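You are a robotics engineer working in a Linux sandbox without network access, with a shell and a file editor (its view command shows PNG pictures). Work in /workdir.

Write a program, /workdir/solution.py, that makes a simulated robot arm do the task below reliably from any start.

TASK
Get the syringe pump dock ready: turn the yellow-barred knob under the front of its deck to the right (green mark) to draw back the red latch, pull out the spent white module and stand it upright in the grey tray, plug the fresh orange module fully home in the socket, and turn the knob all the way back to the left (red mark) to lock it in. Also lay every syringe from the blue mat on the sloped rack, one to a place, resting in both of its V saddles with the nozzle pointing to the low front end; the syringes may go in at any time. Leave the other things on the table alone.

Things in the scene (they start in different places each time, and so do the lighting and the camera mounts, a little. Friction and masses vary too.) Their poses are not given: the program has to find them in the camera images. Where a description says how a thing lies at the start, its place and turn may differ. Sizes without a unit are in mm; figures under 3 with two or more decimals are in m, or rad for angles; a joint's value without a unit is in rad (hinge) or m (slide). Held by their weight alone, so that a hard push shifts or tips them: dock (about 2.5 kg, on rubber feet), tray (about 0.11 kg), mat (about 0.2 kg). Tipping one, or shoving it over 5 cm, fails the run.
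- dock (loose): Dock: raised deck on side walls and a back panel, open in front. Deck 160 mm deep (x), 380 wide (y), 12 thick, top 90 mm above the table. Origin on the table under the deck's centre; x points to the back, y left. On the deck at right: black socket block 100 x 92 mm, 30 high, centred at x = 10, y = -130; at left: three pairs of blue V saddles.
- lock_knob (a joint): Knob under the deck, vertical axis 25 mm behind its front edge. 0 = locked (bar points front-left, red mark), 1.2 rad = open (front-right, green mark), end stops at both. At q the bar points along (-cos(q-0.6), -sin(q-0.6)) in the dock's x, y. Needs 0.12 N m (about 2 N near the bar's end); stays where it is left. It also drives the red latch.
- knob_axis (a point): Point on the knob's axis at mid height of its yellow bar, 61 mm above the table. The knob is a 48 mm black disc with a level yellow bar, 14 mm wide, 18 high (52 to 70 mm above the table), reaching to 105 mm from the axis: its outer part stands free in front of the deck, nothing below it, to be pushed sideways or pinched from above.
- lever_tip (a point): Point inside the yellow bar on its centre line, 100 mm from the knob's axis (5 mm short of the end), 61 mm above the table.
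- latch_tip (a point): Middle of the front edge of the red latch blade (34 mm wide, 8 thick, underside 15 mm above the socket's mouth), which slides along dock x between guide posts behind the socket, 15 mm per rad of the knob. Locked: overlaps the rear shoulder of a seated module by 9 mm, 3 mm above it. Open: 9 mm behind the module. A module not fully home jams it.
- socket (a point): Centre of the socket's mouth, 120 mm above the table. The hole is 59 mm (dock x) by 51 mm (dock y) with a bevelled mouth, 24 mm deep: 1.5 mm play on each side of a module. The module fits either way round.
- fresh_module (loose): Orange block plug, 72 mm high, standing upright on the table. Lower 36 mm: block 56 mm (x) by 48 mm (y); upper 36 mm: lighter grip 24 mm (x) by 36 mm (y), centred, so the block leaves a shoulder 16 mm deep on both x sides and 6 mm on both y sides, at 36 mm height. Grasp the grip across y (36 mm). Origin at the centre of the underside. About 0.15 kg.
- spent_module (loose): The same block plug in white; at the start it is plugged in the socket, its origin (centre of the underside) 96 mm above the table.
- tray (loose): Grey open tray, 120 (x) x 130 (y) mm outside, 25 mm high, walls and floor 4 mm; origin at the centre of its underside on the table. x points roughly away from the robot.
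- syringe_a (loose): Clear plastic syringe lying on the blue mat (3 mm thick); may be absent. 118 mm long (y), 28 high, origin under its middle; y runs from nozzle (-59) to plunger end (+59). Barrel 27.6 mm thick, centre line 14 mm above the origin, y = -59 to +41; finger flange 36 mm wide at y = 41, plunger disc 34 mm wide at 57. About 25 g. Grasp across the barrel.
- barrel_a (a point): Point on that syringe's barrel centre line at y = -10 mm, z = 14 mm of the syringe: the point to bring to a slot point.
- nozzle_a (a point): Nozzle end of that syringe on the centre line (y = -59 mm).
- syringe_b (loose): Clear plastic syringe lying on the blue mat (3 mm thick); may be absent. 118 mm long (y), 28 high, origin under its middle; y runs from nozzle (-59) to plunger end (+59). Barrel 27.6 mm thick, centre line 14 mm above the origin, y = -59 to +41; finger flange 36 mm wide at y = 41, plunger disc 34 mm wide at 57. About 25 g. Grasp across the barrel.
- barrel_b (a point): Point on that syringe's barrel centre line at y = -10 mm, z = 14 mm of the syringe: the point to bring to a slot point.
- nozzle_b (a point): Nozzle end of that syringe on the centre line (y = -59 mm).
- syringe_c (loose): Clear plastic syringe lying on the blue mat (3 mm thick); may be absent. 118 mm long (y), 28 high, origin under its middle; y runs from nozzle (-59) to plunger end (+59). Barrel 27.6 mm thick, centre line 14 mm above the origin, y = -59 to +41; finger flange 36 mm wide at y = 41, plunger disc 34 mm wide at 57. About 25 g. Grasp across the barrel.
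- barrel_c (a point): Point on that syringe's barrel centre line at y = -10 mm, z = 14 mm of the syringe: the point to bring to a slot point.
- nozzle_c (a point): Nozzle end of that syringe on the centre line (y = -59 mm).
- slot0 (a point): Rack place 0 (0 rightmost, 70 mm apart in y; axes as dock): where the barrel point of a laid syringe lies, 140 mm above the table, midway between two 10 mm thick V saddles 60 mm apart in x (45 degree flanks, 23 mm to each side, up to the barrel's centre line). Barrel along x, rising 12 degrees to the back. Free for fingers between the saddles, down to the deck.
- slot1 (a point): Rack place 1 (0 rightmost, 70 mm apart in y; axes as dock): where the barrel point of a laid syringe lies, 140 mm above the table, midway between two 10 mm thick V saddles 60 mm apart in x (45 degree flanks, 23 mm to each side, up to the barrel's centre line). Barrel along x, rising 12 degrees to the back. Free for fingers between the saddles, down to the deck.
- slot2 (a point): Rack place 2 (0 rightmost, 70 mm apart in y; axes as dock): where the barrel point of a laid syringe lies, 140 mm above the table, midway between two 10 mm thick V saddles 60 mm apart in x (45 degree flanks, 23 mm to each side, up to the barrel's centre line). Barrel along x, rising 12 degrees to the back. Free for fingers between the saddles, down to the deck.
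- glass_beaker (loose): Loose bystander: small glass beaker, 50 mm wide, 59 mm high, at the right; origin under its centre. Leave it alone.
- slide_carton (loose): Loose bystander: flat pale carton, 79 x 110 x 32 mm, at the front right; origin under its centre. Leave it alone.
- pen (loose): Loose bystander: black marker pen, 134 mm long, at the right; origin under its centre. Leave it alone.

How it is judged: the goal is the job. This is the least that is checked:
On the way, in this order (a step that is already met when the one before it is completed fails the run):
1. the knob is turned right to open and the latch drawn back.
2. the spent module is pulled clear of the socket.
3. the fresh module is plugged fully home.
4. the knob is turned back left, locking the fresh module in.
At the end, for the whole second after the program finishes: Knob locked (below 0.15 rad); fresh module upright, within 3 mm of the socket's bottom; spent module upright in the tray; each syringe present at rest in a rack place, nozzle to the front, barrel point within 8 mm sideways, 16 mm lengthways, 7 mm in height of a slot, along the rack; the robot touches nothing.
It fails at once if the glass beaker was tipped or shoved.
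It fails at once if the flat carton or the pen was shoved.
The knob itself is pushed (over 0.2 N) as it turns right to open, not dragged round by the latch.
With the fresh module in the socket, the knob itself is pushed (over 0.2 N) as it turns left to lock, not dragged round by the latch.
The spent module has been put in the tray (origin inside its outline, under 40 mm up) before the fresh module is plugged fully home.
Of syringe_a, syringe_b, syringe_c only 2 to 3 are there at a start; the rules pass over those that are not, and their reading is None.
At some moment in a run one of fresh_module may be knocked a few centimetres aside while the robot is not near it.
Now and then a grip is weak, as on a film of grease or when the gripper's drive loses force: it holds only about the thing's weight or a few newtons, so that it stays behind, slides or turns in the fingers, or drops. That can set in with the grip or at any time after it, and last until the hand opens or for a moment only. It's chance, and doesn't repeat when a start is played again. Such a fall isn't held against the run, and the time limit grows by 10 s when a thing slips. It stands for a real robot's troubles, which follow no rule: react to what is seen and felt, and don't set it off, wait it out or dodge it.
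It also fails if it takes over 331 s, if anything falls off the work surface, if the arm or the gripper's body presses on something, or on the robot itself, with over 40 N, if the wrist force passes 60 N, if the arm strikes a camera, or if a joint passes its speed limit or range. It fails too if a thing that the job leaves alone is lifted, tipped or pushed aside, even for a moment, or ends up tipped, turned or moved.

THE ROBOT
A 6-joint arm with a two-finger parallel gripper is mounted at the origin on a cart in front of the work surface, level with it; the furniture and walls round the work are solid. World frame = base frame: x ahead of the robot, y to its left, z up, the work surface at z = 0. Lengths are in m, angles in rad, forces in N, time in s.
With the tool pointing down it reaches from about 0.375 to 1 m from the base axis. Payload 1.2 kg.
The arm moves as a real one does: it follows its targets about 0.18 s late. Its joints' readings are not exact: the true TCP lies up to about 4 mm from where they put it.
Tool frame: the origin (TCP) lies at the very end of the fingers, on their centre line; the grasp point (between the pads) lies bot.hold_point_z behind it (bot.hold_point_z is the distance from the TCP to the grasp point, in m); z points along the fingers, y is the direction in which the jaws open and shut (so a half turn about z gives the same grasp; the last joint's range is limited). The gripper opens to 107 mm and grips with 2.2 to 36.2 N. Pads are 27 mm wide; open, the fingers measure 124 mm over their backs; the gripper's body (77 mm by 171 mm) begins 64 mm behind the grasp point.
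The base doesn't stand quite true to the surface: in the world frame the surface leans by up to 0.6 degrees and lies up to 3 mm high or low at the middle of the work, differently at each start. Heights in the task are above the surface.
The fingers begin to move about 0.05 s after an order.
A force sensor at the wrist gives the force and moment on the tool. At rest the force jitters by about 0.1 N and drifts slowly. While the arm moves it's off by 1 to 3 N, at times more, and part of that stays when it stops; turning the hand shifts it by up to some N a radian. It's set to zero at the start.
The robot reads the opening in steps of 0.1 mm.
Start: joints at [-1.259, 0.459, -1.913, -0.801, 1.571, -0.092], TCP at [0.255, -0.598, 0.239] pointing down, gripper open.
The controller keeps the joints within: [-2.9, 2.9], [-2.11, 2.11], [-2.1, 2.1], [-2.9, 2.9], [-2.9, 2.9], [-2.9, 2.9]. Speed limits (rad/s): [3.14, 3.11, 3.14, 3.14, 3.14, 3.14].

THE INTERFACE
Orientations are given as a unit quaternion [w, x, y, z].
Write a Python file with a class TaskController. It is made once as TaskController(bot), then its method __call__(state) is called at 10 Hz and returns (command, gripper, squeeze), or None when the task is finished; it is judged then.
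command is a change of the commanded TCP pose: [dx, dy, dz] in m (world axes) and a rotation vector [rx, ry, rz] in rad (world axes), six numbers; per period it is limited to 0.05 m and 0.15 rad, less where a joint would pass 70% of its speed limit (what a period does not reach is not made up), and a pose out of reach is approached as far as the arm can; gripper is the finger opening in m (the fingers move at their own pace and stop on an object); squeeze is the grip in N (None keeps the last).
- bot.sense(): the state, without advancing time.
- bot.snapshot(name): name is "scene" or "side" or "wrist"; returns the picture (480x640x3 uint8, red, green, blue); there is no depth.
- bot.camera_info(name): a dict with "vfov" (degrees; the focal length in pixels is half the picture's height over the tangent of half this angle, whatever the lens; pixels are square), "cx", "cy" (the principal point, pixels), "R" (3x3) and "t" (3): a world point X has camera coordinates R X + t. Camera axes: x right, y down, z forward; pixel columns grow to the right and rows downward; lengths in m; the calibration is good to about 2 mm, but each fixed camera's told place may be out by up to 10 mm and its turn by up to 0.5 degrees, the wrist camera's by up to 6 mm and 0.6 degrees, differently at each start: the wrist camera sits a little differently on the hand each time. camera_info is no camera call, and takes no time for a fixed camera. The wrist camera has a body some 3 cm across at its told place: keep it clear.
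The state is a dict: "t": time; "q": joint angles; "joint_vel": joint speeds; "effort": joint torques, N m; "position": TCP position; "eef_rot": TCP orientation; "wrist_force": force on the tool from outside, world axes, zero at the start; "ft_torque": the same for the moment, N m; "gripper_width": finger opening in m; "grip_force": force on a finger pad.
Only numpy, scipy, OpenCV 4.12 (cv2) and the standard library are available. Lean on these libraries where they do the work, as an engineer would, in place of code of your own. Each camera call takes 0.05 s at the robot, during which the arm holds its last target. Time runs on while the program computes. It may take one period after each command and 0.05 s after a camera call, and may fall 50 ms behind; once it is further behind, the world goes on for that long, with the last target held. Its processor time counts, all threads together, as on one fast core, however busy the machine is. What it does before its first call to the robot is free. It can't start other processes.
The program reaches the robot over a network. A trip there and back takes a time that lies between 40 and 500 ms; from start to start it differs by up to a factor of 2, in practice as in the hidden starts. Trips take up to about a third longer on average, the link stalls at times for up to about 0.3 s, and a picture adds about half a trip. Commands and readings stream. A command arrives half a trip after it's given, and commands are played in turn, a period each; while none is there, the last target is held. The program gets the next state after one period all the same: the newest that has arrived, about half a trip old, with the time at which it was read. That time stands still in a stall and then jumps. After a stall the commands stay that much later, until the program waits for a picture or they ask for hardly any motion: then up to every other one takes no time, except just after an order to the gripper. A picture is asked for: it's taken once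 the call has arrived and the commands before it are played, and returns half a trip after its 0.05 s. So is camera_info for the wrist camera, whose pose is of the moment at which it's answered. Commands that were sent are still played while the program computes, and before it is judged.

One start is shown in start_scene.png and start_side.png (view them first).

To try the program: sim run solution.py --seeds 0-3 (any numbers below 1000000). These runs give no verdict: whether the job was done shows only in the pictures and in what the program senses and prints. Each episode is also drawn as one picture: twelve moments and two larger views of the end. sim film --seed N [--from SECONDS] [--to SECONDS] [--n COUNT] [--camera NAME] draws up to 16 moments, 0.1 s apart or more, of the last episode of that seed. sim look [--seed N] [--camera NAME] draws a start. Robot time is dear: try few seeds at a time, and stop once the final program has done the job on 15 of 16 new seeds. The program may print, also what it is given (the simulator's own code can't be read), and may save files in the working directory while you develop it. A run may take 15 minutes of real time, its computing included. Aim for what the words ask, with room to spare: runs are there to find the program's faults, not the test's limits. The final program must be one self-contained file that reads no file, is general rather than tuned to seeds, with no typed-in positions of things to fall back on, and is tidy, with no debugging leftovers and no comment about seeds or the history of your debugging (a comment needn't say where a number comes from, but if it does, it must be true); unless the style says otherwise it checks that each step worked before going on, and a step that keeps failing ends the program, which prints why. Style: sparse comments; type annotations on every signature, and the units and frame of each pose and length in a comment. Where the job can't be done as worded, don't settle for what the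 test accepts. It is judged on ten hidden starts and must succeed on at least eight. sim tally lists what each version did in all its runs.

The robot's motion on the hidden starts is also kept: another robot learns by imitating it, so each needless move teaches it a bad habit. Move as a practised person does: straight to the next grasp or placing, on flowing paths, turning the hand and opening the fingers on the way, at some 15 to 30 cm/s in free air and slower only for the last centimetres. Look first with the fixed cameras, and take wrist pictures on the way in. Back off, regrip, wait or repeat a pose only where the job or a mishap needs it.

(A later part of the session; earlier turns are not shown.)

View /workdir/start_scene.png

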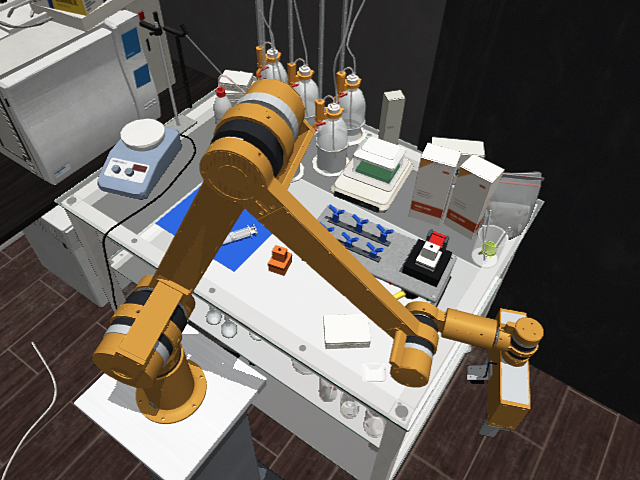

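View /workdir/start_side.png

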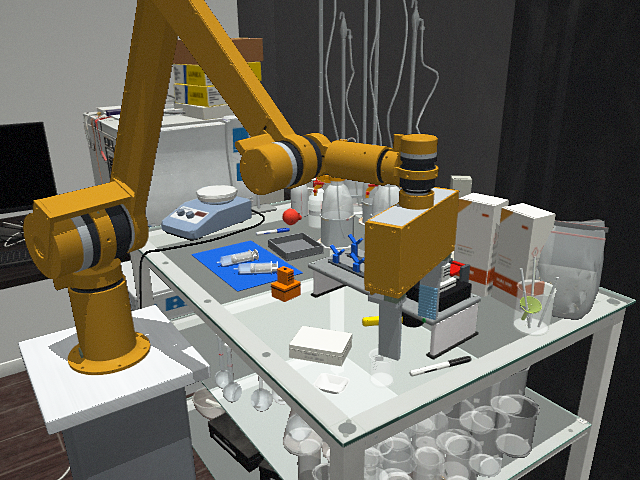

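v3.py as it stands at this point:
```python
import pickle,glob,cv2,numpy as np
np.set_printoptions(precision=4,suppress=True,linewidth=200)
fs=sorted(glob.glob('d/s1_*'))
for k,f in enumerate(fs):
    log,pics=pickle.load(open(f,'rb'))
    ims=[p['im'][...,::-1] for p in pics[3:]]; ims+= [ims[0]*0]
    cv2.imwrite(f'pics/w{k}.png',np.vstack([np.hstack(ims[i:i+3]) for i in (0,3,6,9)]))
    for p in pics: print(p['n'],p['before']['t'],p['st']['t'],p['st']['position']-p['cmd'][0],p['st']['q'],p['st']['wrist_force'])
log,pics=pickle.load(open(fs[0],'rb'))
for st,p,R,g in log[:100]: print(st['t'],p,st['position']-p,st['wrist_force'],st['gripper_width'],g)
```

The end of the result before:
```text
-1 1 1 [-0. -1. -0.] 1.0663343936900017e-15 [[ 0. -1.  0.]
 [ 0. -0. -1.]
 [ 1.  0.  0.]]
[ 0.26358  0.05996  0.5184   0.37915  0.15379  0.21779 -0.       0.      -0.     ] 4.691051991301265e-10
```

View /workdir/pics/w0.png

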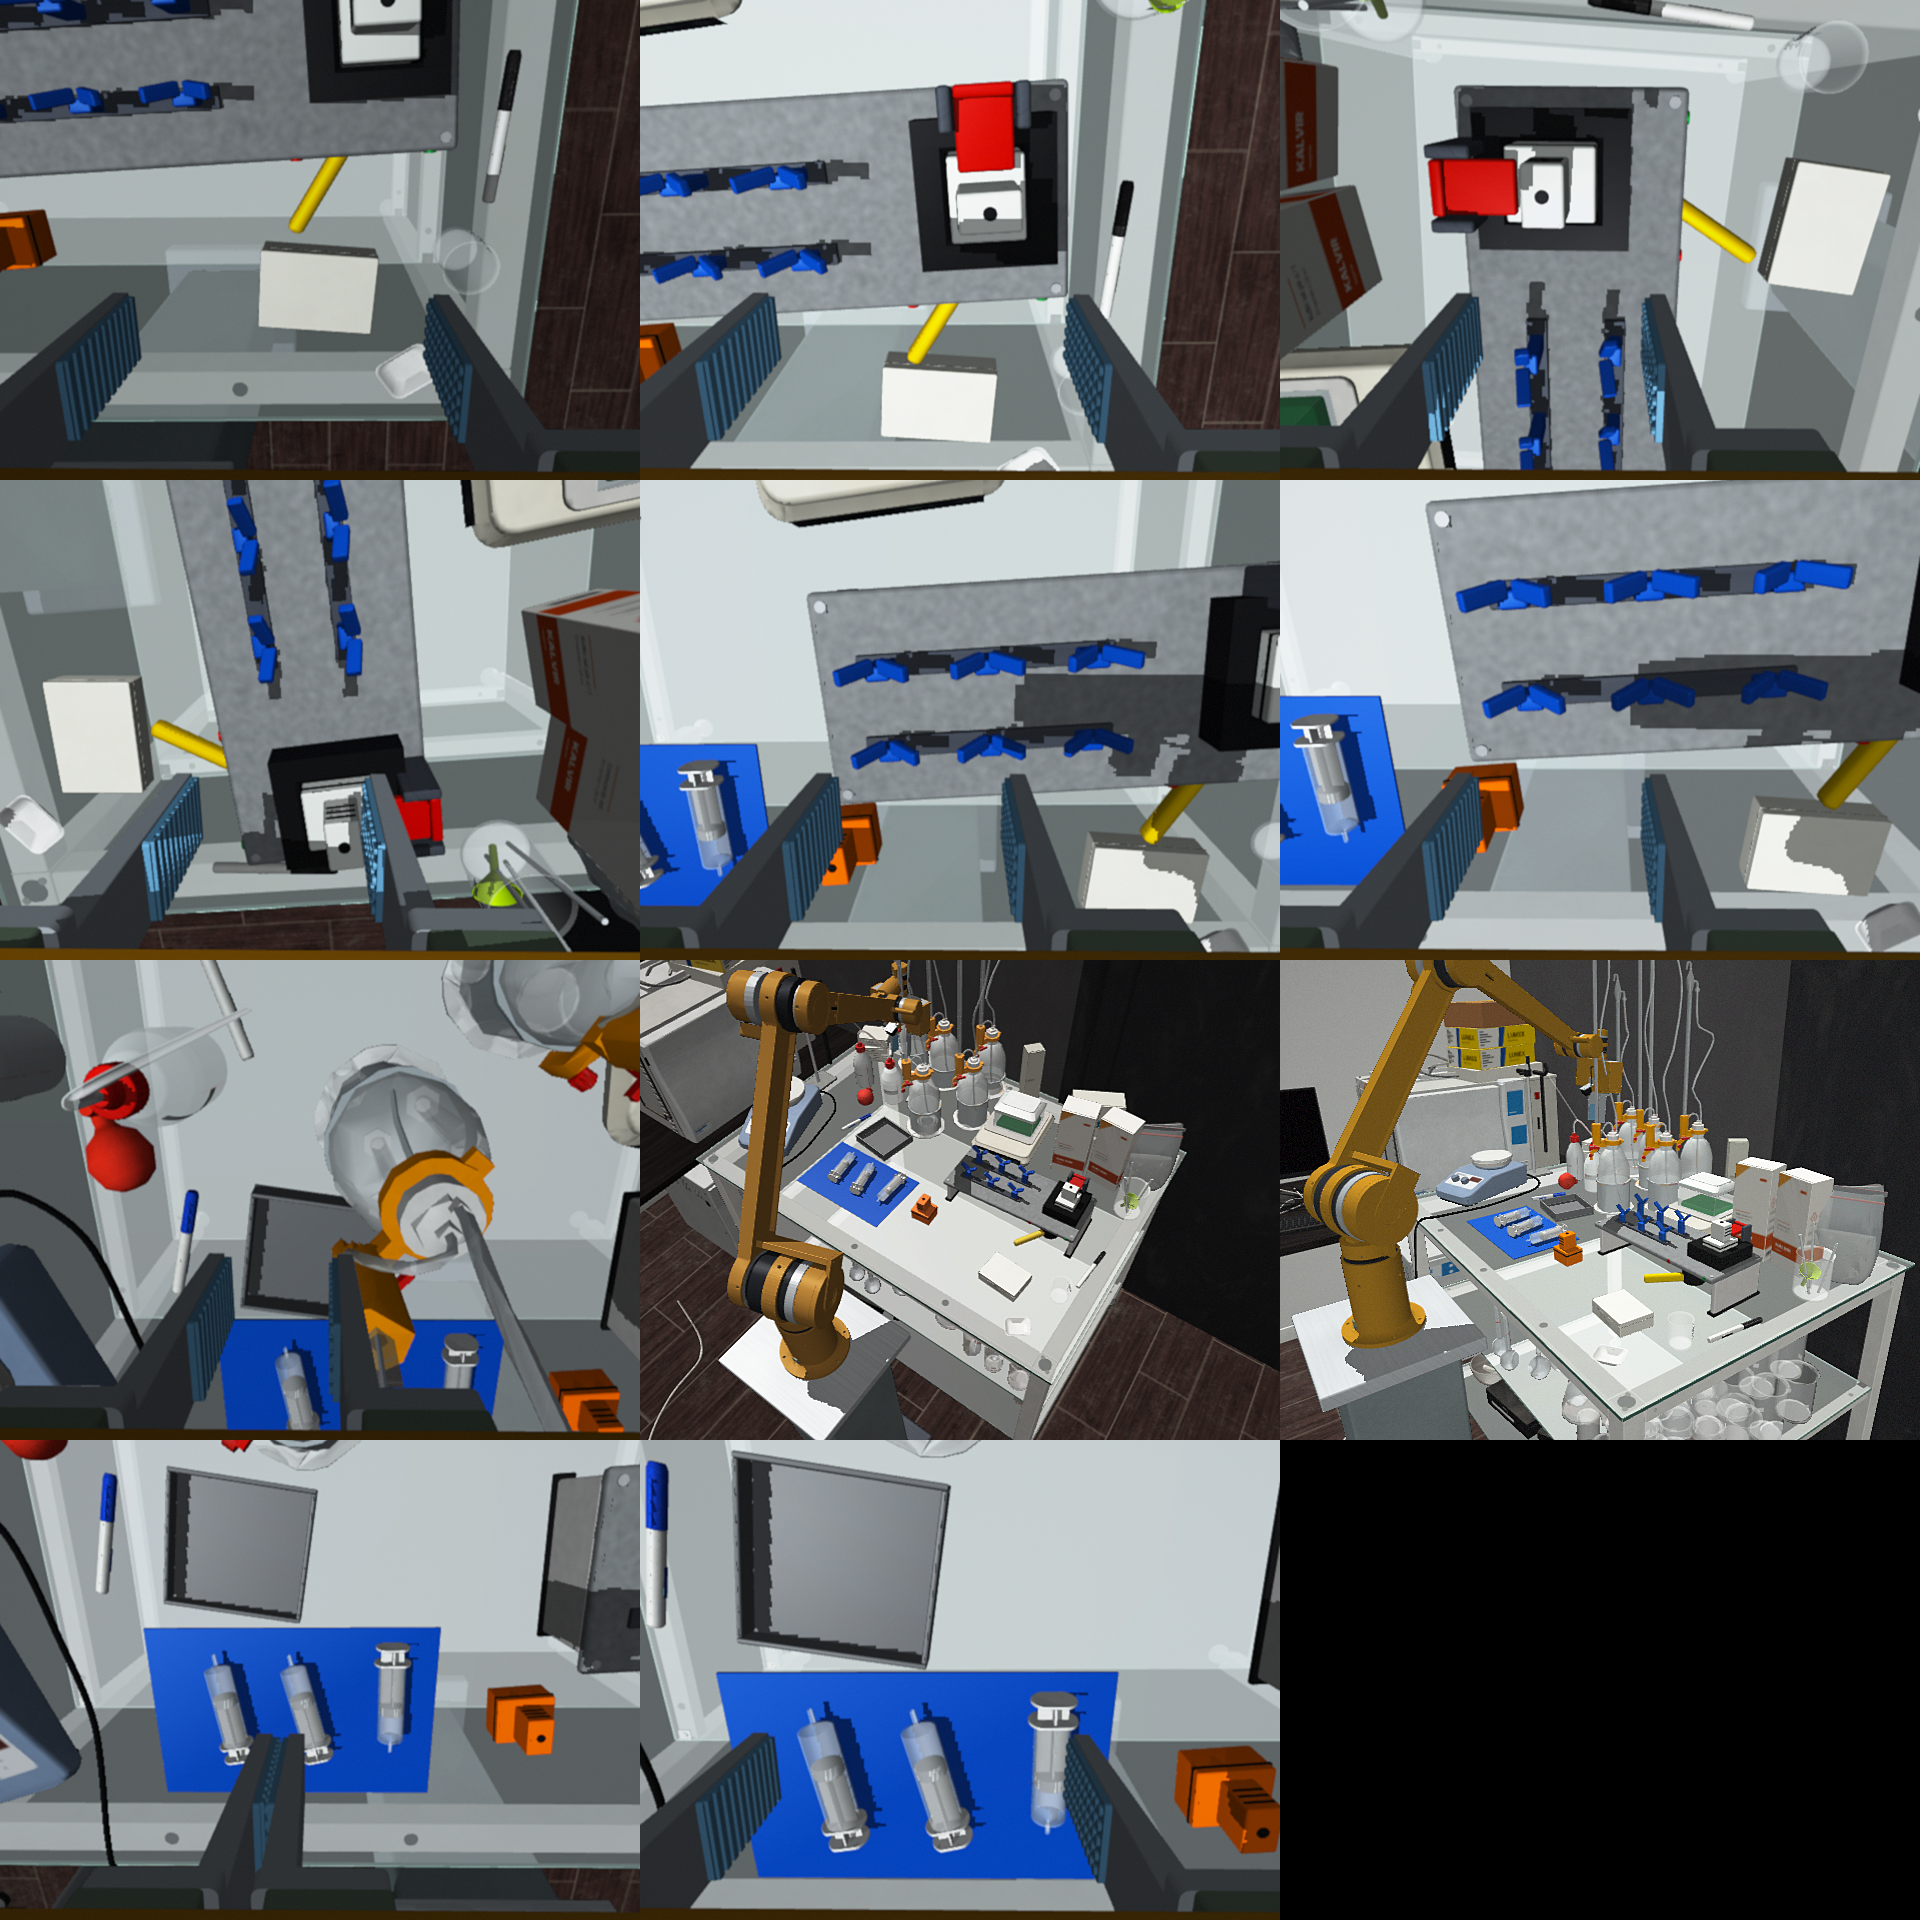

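```bash
cd /workdir; cat > kin.py <<'E'
import numpy as np
from scipy.spatial.transform import Rotation as Ro
SH,LAT,UP,FORE,LINK,TOOL=0.26358,0.05996,0.5184,0.37915,0.15379,0.21779
def rx(a): c,s=np.cos(a),np.sin(a); return np.array([[1,0,0],[0,c,-s],[0,s,c]])
def ry(a): c,s=np.cos(a),np.sin(a); return np.array([[c,0,s],[0,1,0],[-s,0,c]])
def rz(a): c,s=np.cos(a),np.sin(a); return np.array([[c,-s,0],[s,c,0],[0,0,1]])
E=np.array([[0,-1,0],[0,0,-1],[1,0,0.]])
def fk(q):
    R1=rz(q[0]);R2=R1@ry(q[1]);R3=R2@ry(-q[2]);R4=R3@ry(q[3]);R=R4@rz(q[4])@ry(-q[5])@E
    return np.array([0,0,SH])+R1[:,1]*LAT+R2[:,2]*UP+R3[:,2]*FORE+R4[:,2]*LINK+R[:,2]*TOOL,R
def ik(p,R):
    w=p-TOOL*R[:,2]; q1=np.arctan2(w[1],w[0])-np.arcsin(LAT/np.hypot(w[0],w[1]))
    M=rz(-q1)@R; w=rz(-q1)@w; z=M[:,2]
    q5=-np.arccos(-z[1]); a=np.arctan2(z[2],-z[0])%(2*np.pi)
    N=(ry(a)@rz(q5)).T@M@E.T; q6=-np.arctan2(N[0,2],N[0,0])
    u,v=w[0]-LINK*np.sin(a),w[2]-SH-LINK*np.cos(a)
    q3=-np.arccos((u*u+v*v-UP**2-FORE**2)/(2*UP*FORE))
    q2=np.arctan2(u,v)-np.arctan2(FORE*np.sin(-q3),UP+FORE*np.cos(q3))
    return np.array([q1,q2,q3,a-q2+q3,q5,q6])
def hand(h,t=0): return rz(h)@ry(-t)@np.diag([-1.,1,-1])
if __name__=='__main__':
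    np.set_printoptions(precision=3,suppress=True)
    for p,h,t in [((.5,-.24,.2),0,.3),((.63,-.27,.22),0,.35),((.64,.34,.05),.45,.35),((.64,.34,.2),.45,.35),((.42,0,.05),0,.35),((.42,.15,.01),0,0),((.62,-.1,.2),0,.2)]:
        q=ik(np.array(p),hand(h,t)); P,R=fk(q); print(q,P,np.abs(R-hand(h,t)).max())
    q0=np.array([-1.259, 0.459, -1.913, -0.801, 1.571, -0.092]);q1=ik(np.array((.5,-.24,.2)),hand(0,.3))
    for u in np.linspace(0,1,11): P,R=fk(q0+u*(q1-q0)); print(P,R[:,2],R[:,0])
E
python3 kin.py
cat > probe2.py <<'E'
import numpy as np, cv2, pickle, time, os
exec(open('kin.py').read().split("if __name__")[0])
class TaskController:
    def __init__(s, bot):
        s.bot=bot; s.st=bot.sense(); s.sync(s.st)
        s.g=.107; s.sq=10; s.log=[]; s.pics=[]; s.gen=s.run()
    def sync(s,st): s.p=st['position'].copy(); s.R=Ro.from_quat(st['eef_rot'],scalar_first=True).as_matrix()
    def snap(s,n):
        im=s.bot.snapshot(n); st=s.bot.sense(); ci=s.bot.camera_info(n)
        s.pics.append(dict(n=n,im=im,st=st,ci=ci,before=s.st,cmd=(s.p.copy(),s.R)))
    def to(s,p,R):
        c=np.r_[p-s.p,Ro.from_matrix(R@s.R.T).as_rotvec()]; s.p,s.R=p,R; return c
    def move(s,p,R,v=.25):
        p0,R0=s.p,s.R
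        d=np.array(p)-p0;w=Ro.from_matrix(R@R0.T).as_rotvec()
        n=int(np.ceil(max(np.linalg.norm(d)/v,np.linalg.norm(w)/1.2)*15))+2
        for u in (1-np.cos(np.linspace(0,np.pi,n+1)[1:]))/2: yield s.to(p0+d*u,Ro.from_rotvec(w*u).as_matrix()@R0)
    def wait(s,n):
        for _ in range(n): yield np.zeros(6)
    def run(s):
        for n in ('scene','side','wrist'): s.snap(n)
        q0=s.st['q'];q1=ik(np.array((.5,-.24,.22)),hand(0,.3))
        v=np.convolve(np.ones(34),np.ones(6));u=np.cumsum(v)/v.sum()
        for a in u: yield s.to(*fk(q0+a*(q1-q0)))
        yield from s.wait(6); s.snap('wrist'); s.snap('scene'); s.snap('side')
        if s.st['q'][4]<0:
          s.sync(s.st)
          for p,h,t,g in [((.6,-.27,.22),0,.35,.06),((.6,-.25,.24),-1.2,0.2,.06),((.6,-.2,.24),1.2,.2,.03),((.58,-.08,.24),0,.2,.107),((.58,-.08,.24),1.2,.1,.045),((.58,-.08,.24),-1.2,.1,.045),((.45,-.04,.14),0,.3,.06),((.44,.26,.14),0,0,.05),((.58,.31,.2),.45,.35,.036)]:
            s.g=g
            yield from s.move(p,hand(h,t)); yield from s.wait(6); s.snap('wrist')
          s.snap('scene'); s.snap('side')
        pickle.dump((s.log,s.pics),open(f'd/s2_{time.time():.3f}.pk','wb'))
    def __call__(s,st):
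        s.st=st; s.log.append((st,s.p.copy(),s.R,s.g))
        c=next(s.gen,None)
        return None if c is None else (c,s.g,s.sq)
E
python3 - <<'E'
s=open('/workdir/probe2.py').read().replace('exec(open(\'kin.py\').read().split("if __name__")[0])',open('/workdir/kin.py').read().split("if __name__")[0])
open('/workdir/probe2.py','w').write(s)
E
sim run probe2.py --seeds 3; cat > v3.py <<'E'
import pickle,glob,cv2,numpy as np
np.set_printoptions(precision=4,suppress=True,linewidth=200)
fs=sorted(glob.glob('d/s2_*'))
for k,f in enumerate(fs):
    log,pics=pickle.load(open(f,'rb'))
    ims=[p['im'][...,::-1] for p in pics[3:]]; ims=ims[:1]+ims[3:]; ims+= [ims[0]*0]*12
    cv2.imwrite(f'pics/w{k}.png',np.vstack([np.hstack(ims[i:i+3]) for i in (0,3,6,9)]))
for p in pics: print(p['n'],p['before']['t'],p['st']['t'],p['st']['position']-p['cmd'][0],p['st']['q'],p['st']['wrist_force'])
for st,p,R,g in log[:48:2]: print(st['t'],st['q'],st['wrist_force'])
E
python3 v3.py
```

```text
[-0.624  0.694 -1.484  2.288 -1.744 -0.603] [ 0.5  -0.24  0.2 ] 3.021348255102833e-16
[-0.55   0.887 -1.007  2.516 -1.751 -0.522] [ 0.63 -0.27  0.22] 4.440892098500626e-16
[ 0.4    1.105 -0.988  2.27  -1.588 -0.047] [0.64 0.34 0.05] 4.440892098500626e-16
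[ 0.4    0.966 -0.875  2.522 -1.588 -0.047] [0.64 0.34 0.2 ] 2.220446049250313e-16
[-0.175  0.711 -2.034  1.622 -1.63  -0.164] [ 0.42 -0.    0.05] 2.7755575615628914e-16
[ 0.208  0.951 -1.715  2.047 -1.571  0.208] [0.42 0.15 0.01] 5.09976710981778e-16
[-0.274  0.853 -1.159  2.508 -1.625 -0.269] [ 0.62 -0.1   0.2 ] 9.71445146547012e-16
[ 0.256 -0.598  0.238] [ 0.  0. -1.] [ 0.393 -0.92  -0.   ]
[ 0.209 -0.56   0.214] [-0.402  0.132 -0.906] [ 0.468 -0.821 -0.327]
[ 0.171 -0.539  0.227] [-0.74   0.129 -0.66 ] [ 0.459 -0.62  -0.637]
[ 0.157 -0.541  0.26 ] [-0.935 -0.039 -0.352] [ 0.343 -0.349 -0.872]
[ 0.178 -0.562  0.292] [-0.938 -0.332 -0.097] [ 0.126 -0.067 -0.99 ]
[ 0.231 -0.585  0.302] [-0.755 -0.656  0.011] [-0.154  0.162 -0.975]
[ 0.307 -0.588  0.285] [-0.448 -0.892 -0.067] [-0.442  0.286 -0.85 ]
[ 0.385 -0.553  0.247] [-0.113 -0.947 -0.3  ] [-0.684  0.293 -0.668]
[ 0.448 -0.476  0.205] [ 0.153 -0.786 -0.599] [-0.845  0.21  -0.491]
[ 0.485 -0.365  0.184] [ 0.289 -0.441 -0.849] [-0.927  0.092 -0.364]
[ 0.5  -0.24  0.2 ] [ 0.296 -0.    -0.955] [-0.955  0.    -0.296]
seed 3: ran (35.92 s)
  peaks (forces smoothed over 0.04 s; joint_speed as a share of its limit): {'wrist_N': 0.4, 'joint_speed': 0.43}
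seed 3 drawn, picture: /workdir/pics/film_12_3.png
1 run
scene 0.0 0.2083 [ 0. -0.  0.] [-1.2594  0.4591 -1.9129 -0.8     1.5708 -0.0924] [-0.126   0.0186  0.1005]
side 0.0 0.5 [ 0. -0.  0.] [-1.2594  0.4591 -1.9129 -0.8     1.5708 -0.0924] [-0.0528 -0.0425 -0.0831]
wrist 0.0 0.7833 [ 0. -0.  0.] [-1.2594  0.4591 -1.9129 -0.8     1.5708 -0.0924] [-0.0847  0.15    0.0167]
wrist 5.4417 5.7583 [ 0.     -0.0002  0.0005] [-0.615   0.6686 -1.4664  2.3234 -1.7197 -0.5733] [ 0.2215 -0.3527 -0.314 ]
scene 5.4417 6.2 [ 0.     -0.0001  0.0005] [-0.6149  0.6686 -1.4664  2.3234 -1.7197 -0.5733] [ 0.1881 -0.4268 -0.292 ]
side 5.4417 6.4917 [ 0.     -0.0001  0.0005] [-0.6149  0.6686 -1.4664  2.3234 -1.7197 -0.5733] [ 0.1923 -0.434  -0.3869]
wrist 7.9917 8.3083 [-0.      0.0005  0.0002] [-0.5761  0.8325 -1.1244  2.4595 -1.7598 -0.5485] [-0.3519 -0.3579 -0.4543]
wrist 10.8833 11.1833 [0.     0.0005 0.0001] [-0.441   0.9015 -0.9612  2.7028 -1.4351  0.7485] [-0.0911 -0.2306 -0.4347]
wrist 15.1583 15.4667 [0.     0.0005 0.0001] [-0.4843  0.95   -0.9298  2.8571 -1.7689 -1.6873] [-0.0982 -0.3301 -0.3501]
wrist 17.9333 18.225 [0.     0.0005 0.0001] [-0.2584  0.7377 -1.2811  2.5009 -1.623  -0.2538] [ 0.3025 -0.3804 -0.1205]
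wrist 20.8 21.1083 [0.     0.0005 0.0001] [-0.2759  0.8366 -1.1492  2.7187 -1.6701 -1.476 ] [-0.0196 -0.1197 -0.3134]
wrist 25.175 25.4667 [0.     0.0005 0.0001] [-0.208   0.8179 -1.1672  2.6713 -1.4884  0.9892] [-0.056   0.14   -0.3226]
wrist 28.0333 28.3417 [0.0001 0.0005 0.0001] [-0.258   0.6064 -1.8663  1.9499 -1.6477 -0.2475] [-0.0628 -0.3685 -0.1135]
wrist 31.2083 31.5167 [0.0001 0.0005 0.0001] [ 0.4162  0.8283 -1.4841  2.3996 -1.5724  0.4159] [ 0.1205 -0.1993 -0.3086]
wrist 33.4833 33.775 [-0.      0.0005  0.0001] [ 0.3933  0.8238 -1.1782  2.3614 -1.5918 -0.0537] [-0.1953 -0.2111 -0.5022]
scene 33.4833 34.25 [0.     0.0005 0.0001] [ 0.3933  0.8239 -1.1782  2.3614 -1.5918 -0.0537] [-0.1441 -0.2174 -0.4842]
side 33.4833 34.5333 [0.     0.0005 0.0001] [ 0.3933  0.8239 -1.1782  2.3614 -1.5918 -0.0537] [-0.0067 -0.0372 -0.5032]
0.0 [-1.2594  0.4591 -1.9129 -0.8     1.5708 -0.0924] [0. 0. 0.]
1.1417 [-1.2594  0.4591 -1.9129 -0.8     1.5708 -0.0924] [-0.0095 -0.0627 -0.0219]
1.3417 [-1.2569  0.4592 -1.9106 -0.7848  1.5539 -0.0949] [ 0.1096 -0.3966  0.4318]
1.5417 [-1.2441  0.4631 -1.9017 -0.7224  1.4878 -0.1052] [-0.092  -1.5108 -0.8508]
1.7417 [-1.2193  0.4714 -1.8842 -0.6001  1.3583 -0.1253] [ 0.9863 -1.4493  0.5077]
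1.9417 [-1.1847  0.4831 -1.86   -0.4306  1.179  -0.1532] [ 0.8922 -1.7278 -0.5289]
2.1417 [-1.1481  0.4955 -1.8344 -0.2517  0.9895 -0.1827] [-0.748  -0.3905 -0.0848]
2.3417 [-1.1117  0.5076 -1.8087 -0.0722  0.799  -0.2125] [ 0.376   0.3204 -0.907 ]
2.5417 [-1.0745  0.52   -1.7825  0.1105  0.6049 -0.243 ] [-0.7461 -0.4615  0.0125]
2.7417 [-1.0373  0.5324 -1.7563  0.2926  0.4109 -0.2741] [ 0.2267  0.4075 -0.1007]
2.95 [-0.9985  0.5448 -1.7304  0.4753  0.2106 -0.3111] [-0.8386 -0.52   -0.8795]
3.1417 [-0.9624  0.5633 -1.6883  0.6904  0.0279 -0.3085] [-1.1401  0.1688  0.1265]
3.35 [-0.9226  0.5777 -1.662   0.8726 -0.1694 -0.3425] [-0.5535 -0.8943 -0.8216]
3.5333 [-0.8869  0.5893 -1.6395  1.0319 -0.3428 -0.3735] [-0.8627  0.617  -0.2747]
3.75 [-0.8443  0.604  -1.6124  1.2261 -0.5485 -0.4048] [-0.7304 -0.2938  0.111 ]
3.9417 [-0.8068  0.6159 -1.5894  1.4    -0.7327 -0.4314] [-0.3413  0.707   0.6431]
4.1417 [-0.768   0.6272 -1.566   1.5823 -0.9269 -0.4593] [ 0.66   -0.7735 -1.5307]
4.35 [-0.728   0.6381 -1.5416  1.7723 -1.1302 -0.4885] [-0.0229 -1.5817 -0.9731]
4.55 [-0.6899  0.6481 -1.5176  1.955  -1.326  -0.5166] [-0.129   1.0126 -0.0075]
4.75 [-0.6548  0.6574 -1.4945  2.1242 -1.507  -0.5426] [ 0.3351  0.0166 -0.5423]
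4.95 [-0.63    0.6641 -1.4775  2.2448 -1.636  -0.5611] [-1.2014  0.2594 -0.6004]
5.15 [-0.6177  0.6676 -1.4686  2.3063 -1.7016 -0.5706] [ 0.0284 -0.1773 -0.1993]
5.3417 [-0.6155  0.6683 -1.4668  2.3205 -1.7169 -0.5729] [-0.2155 -0.361  -0.3619]
6.6 [-0.6149  0.6686 -1.4664  2.3234 -1.7197 -0.5733] [ 0.078  -0.3345 -0.2998]
```

View /workdir/pics/w0.png

View /workdir/pics/film_12_3.png

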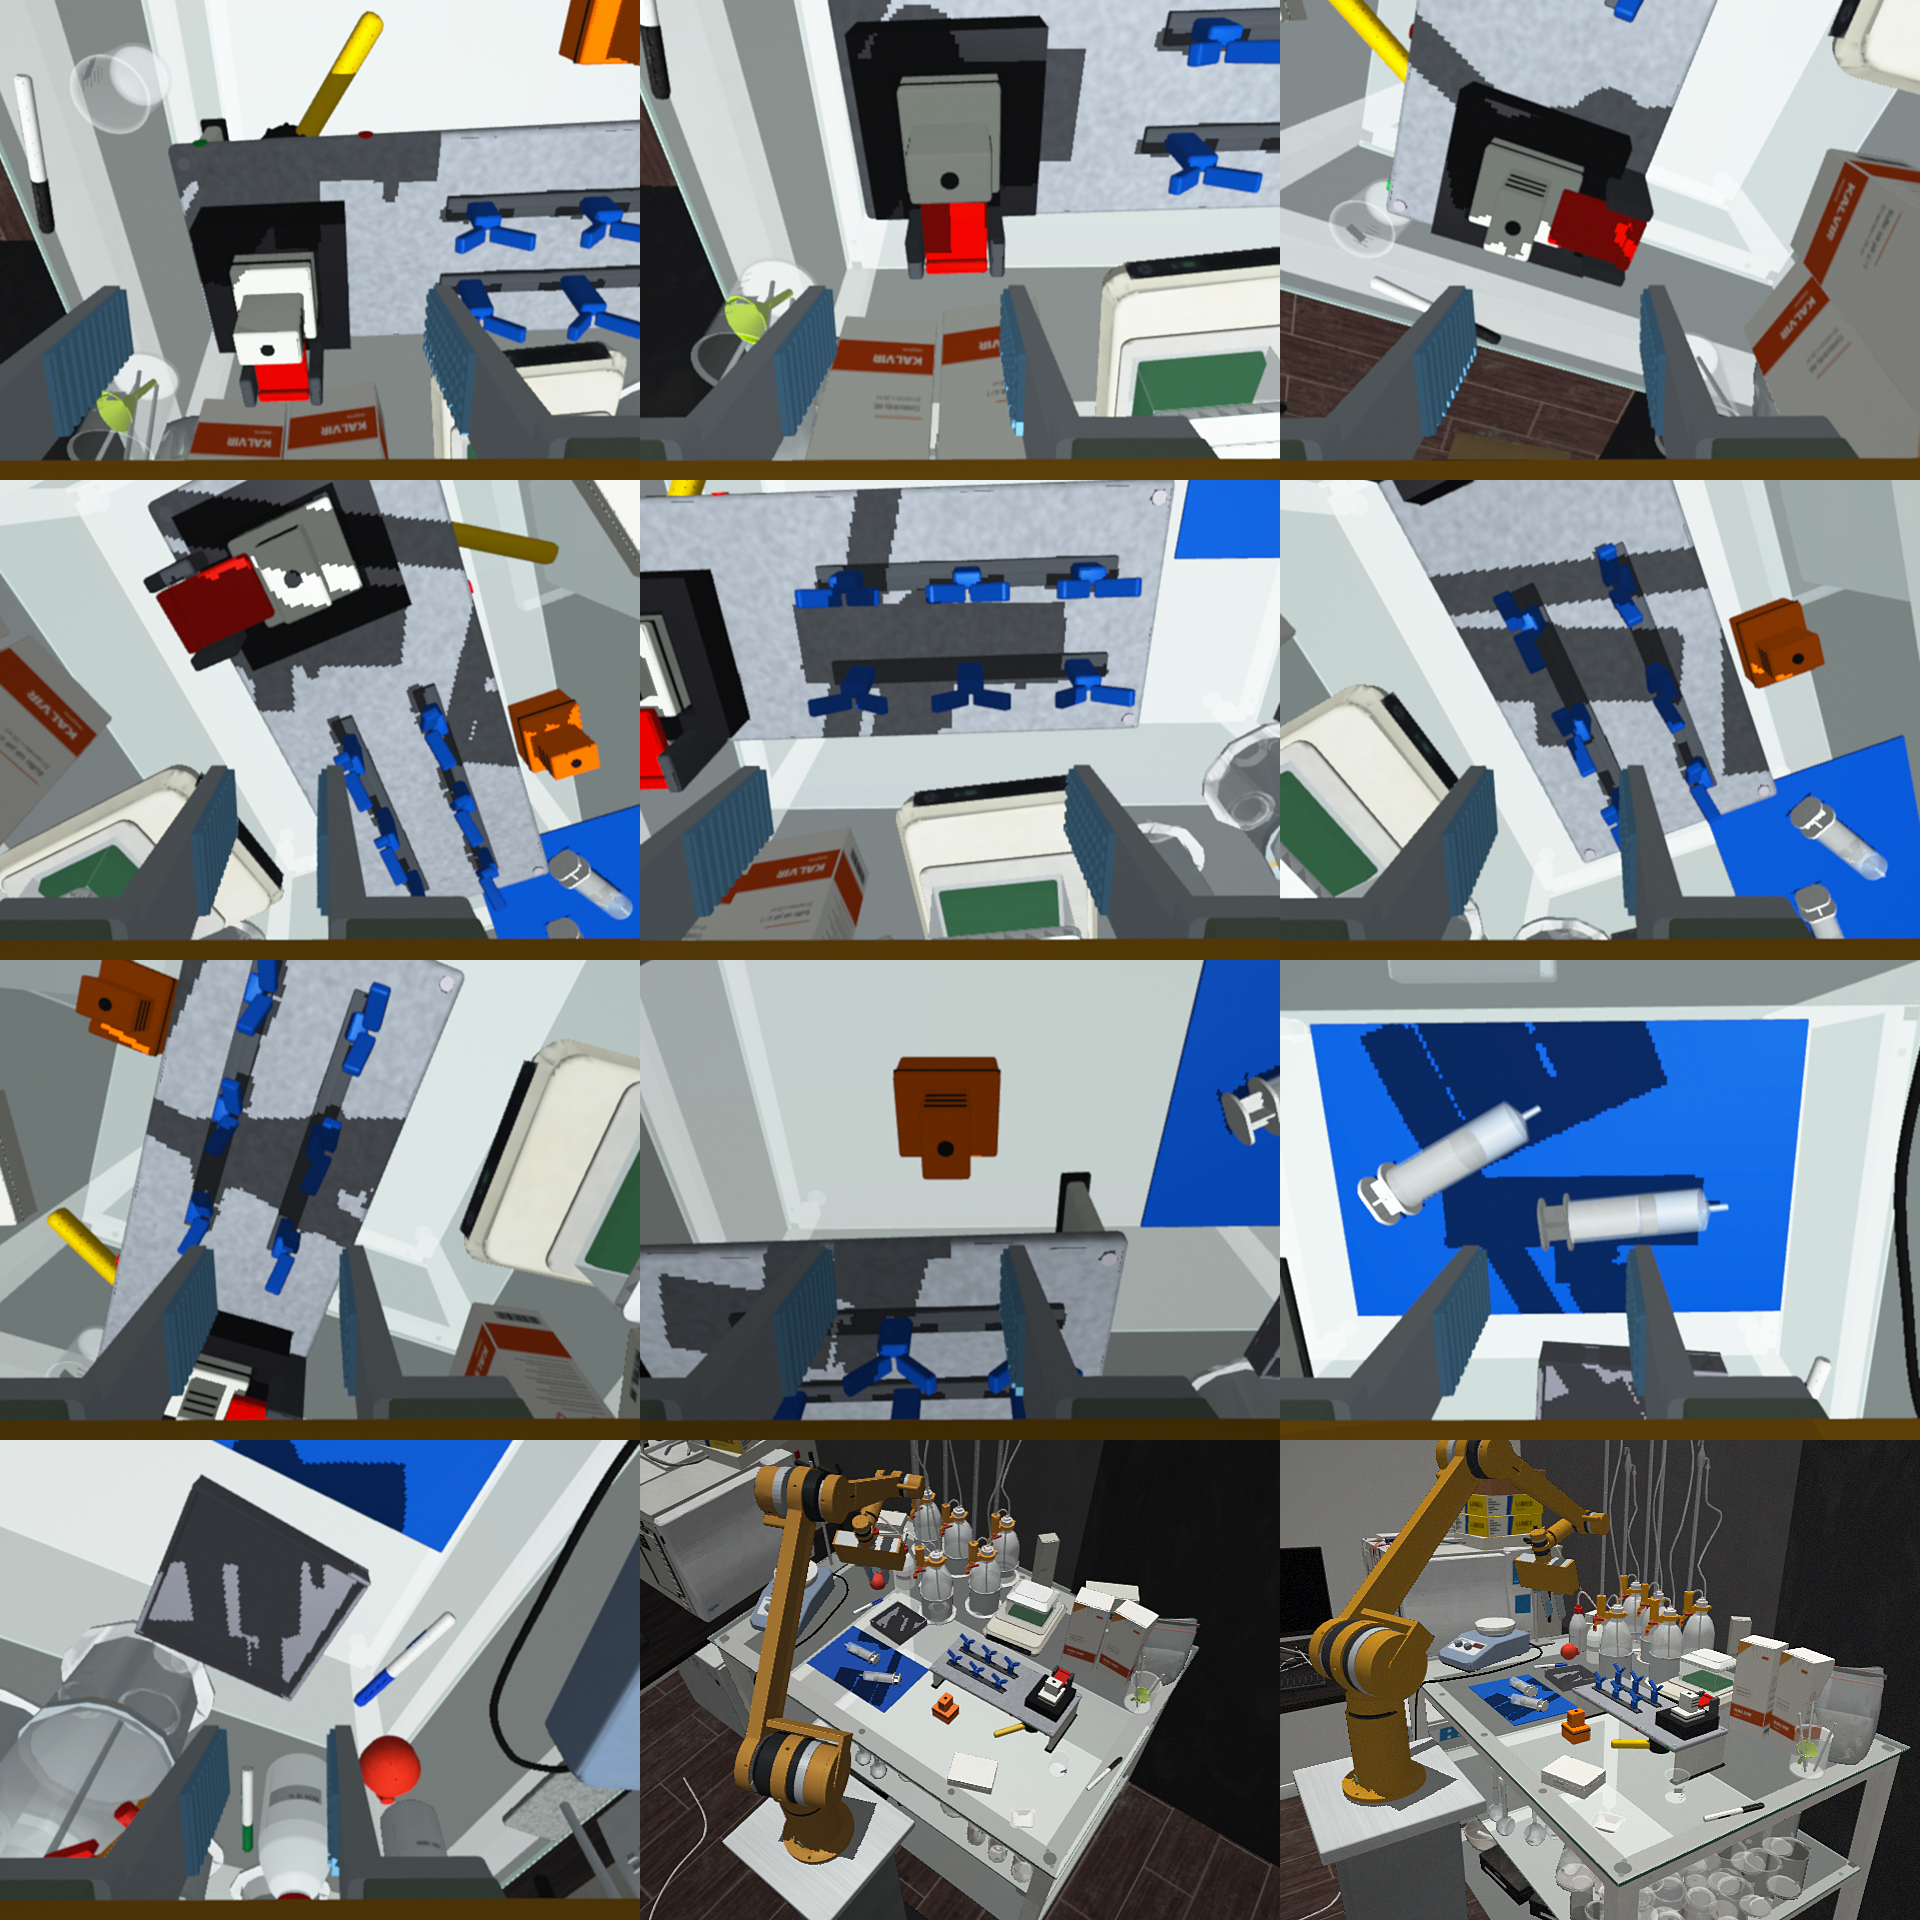

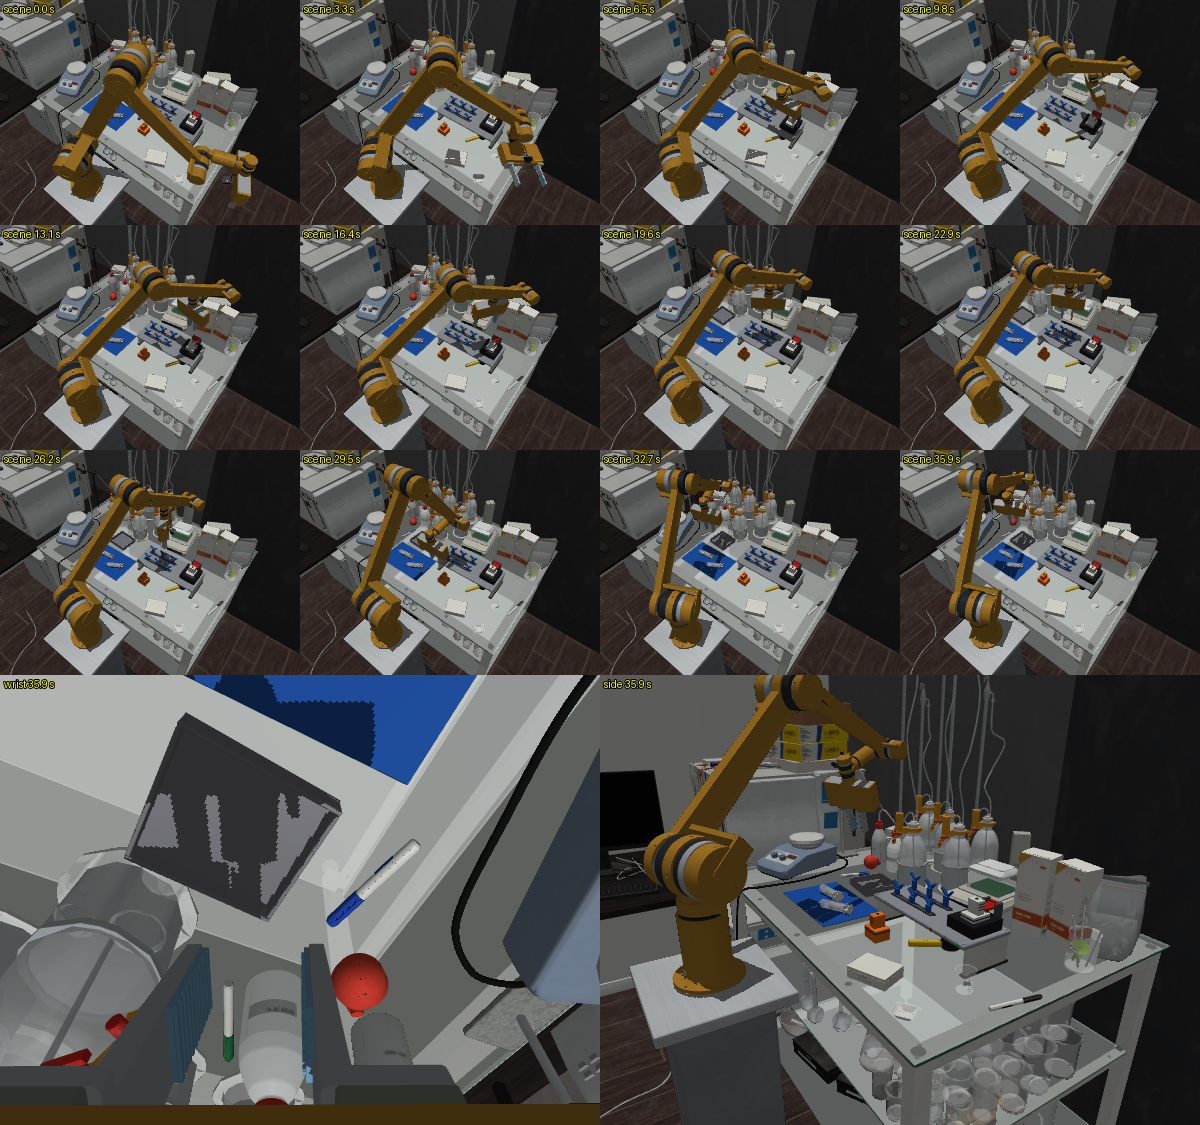

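```bash
cd /workdir; cat > v4.py <<'E'
import pickle,glob,cv2,numpy as np
log,pics=pickle.load(open(sorted(glob.glob('d/s2_*'))[0],'rb'))
def z(i,x,y,w,h,k): return cv2.resize((255*(pics[i]['im'][y:y+h,x:x+w,::-1]/255)**.7).astype('u1'),None,fx=k,fy=k,interpolation=cv2.INTER_CUBIC)
cv2.imwrite('pics/t.png',np.vstack([z(9,0,270,640,210,3),z(13,0,270,640,210,3),np.hstack([z(13,60,120,420,180,3),z(12,200,60,220,180,3)])]))
E
python3 v4.py
```

View /workdir/pics/t.png

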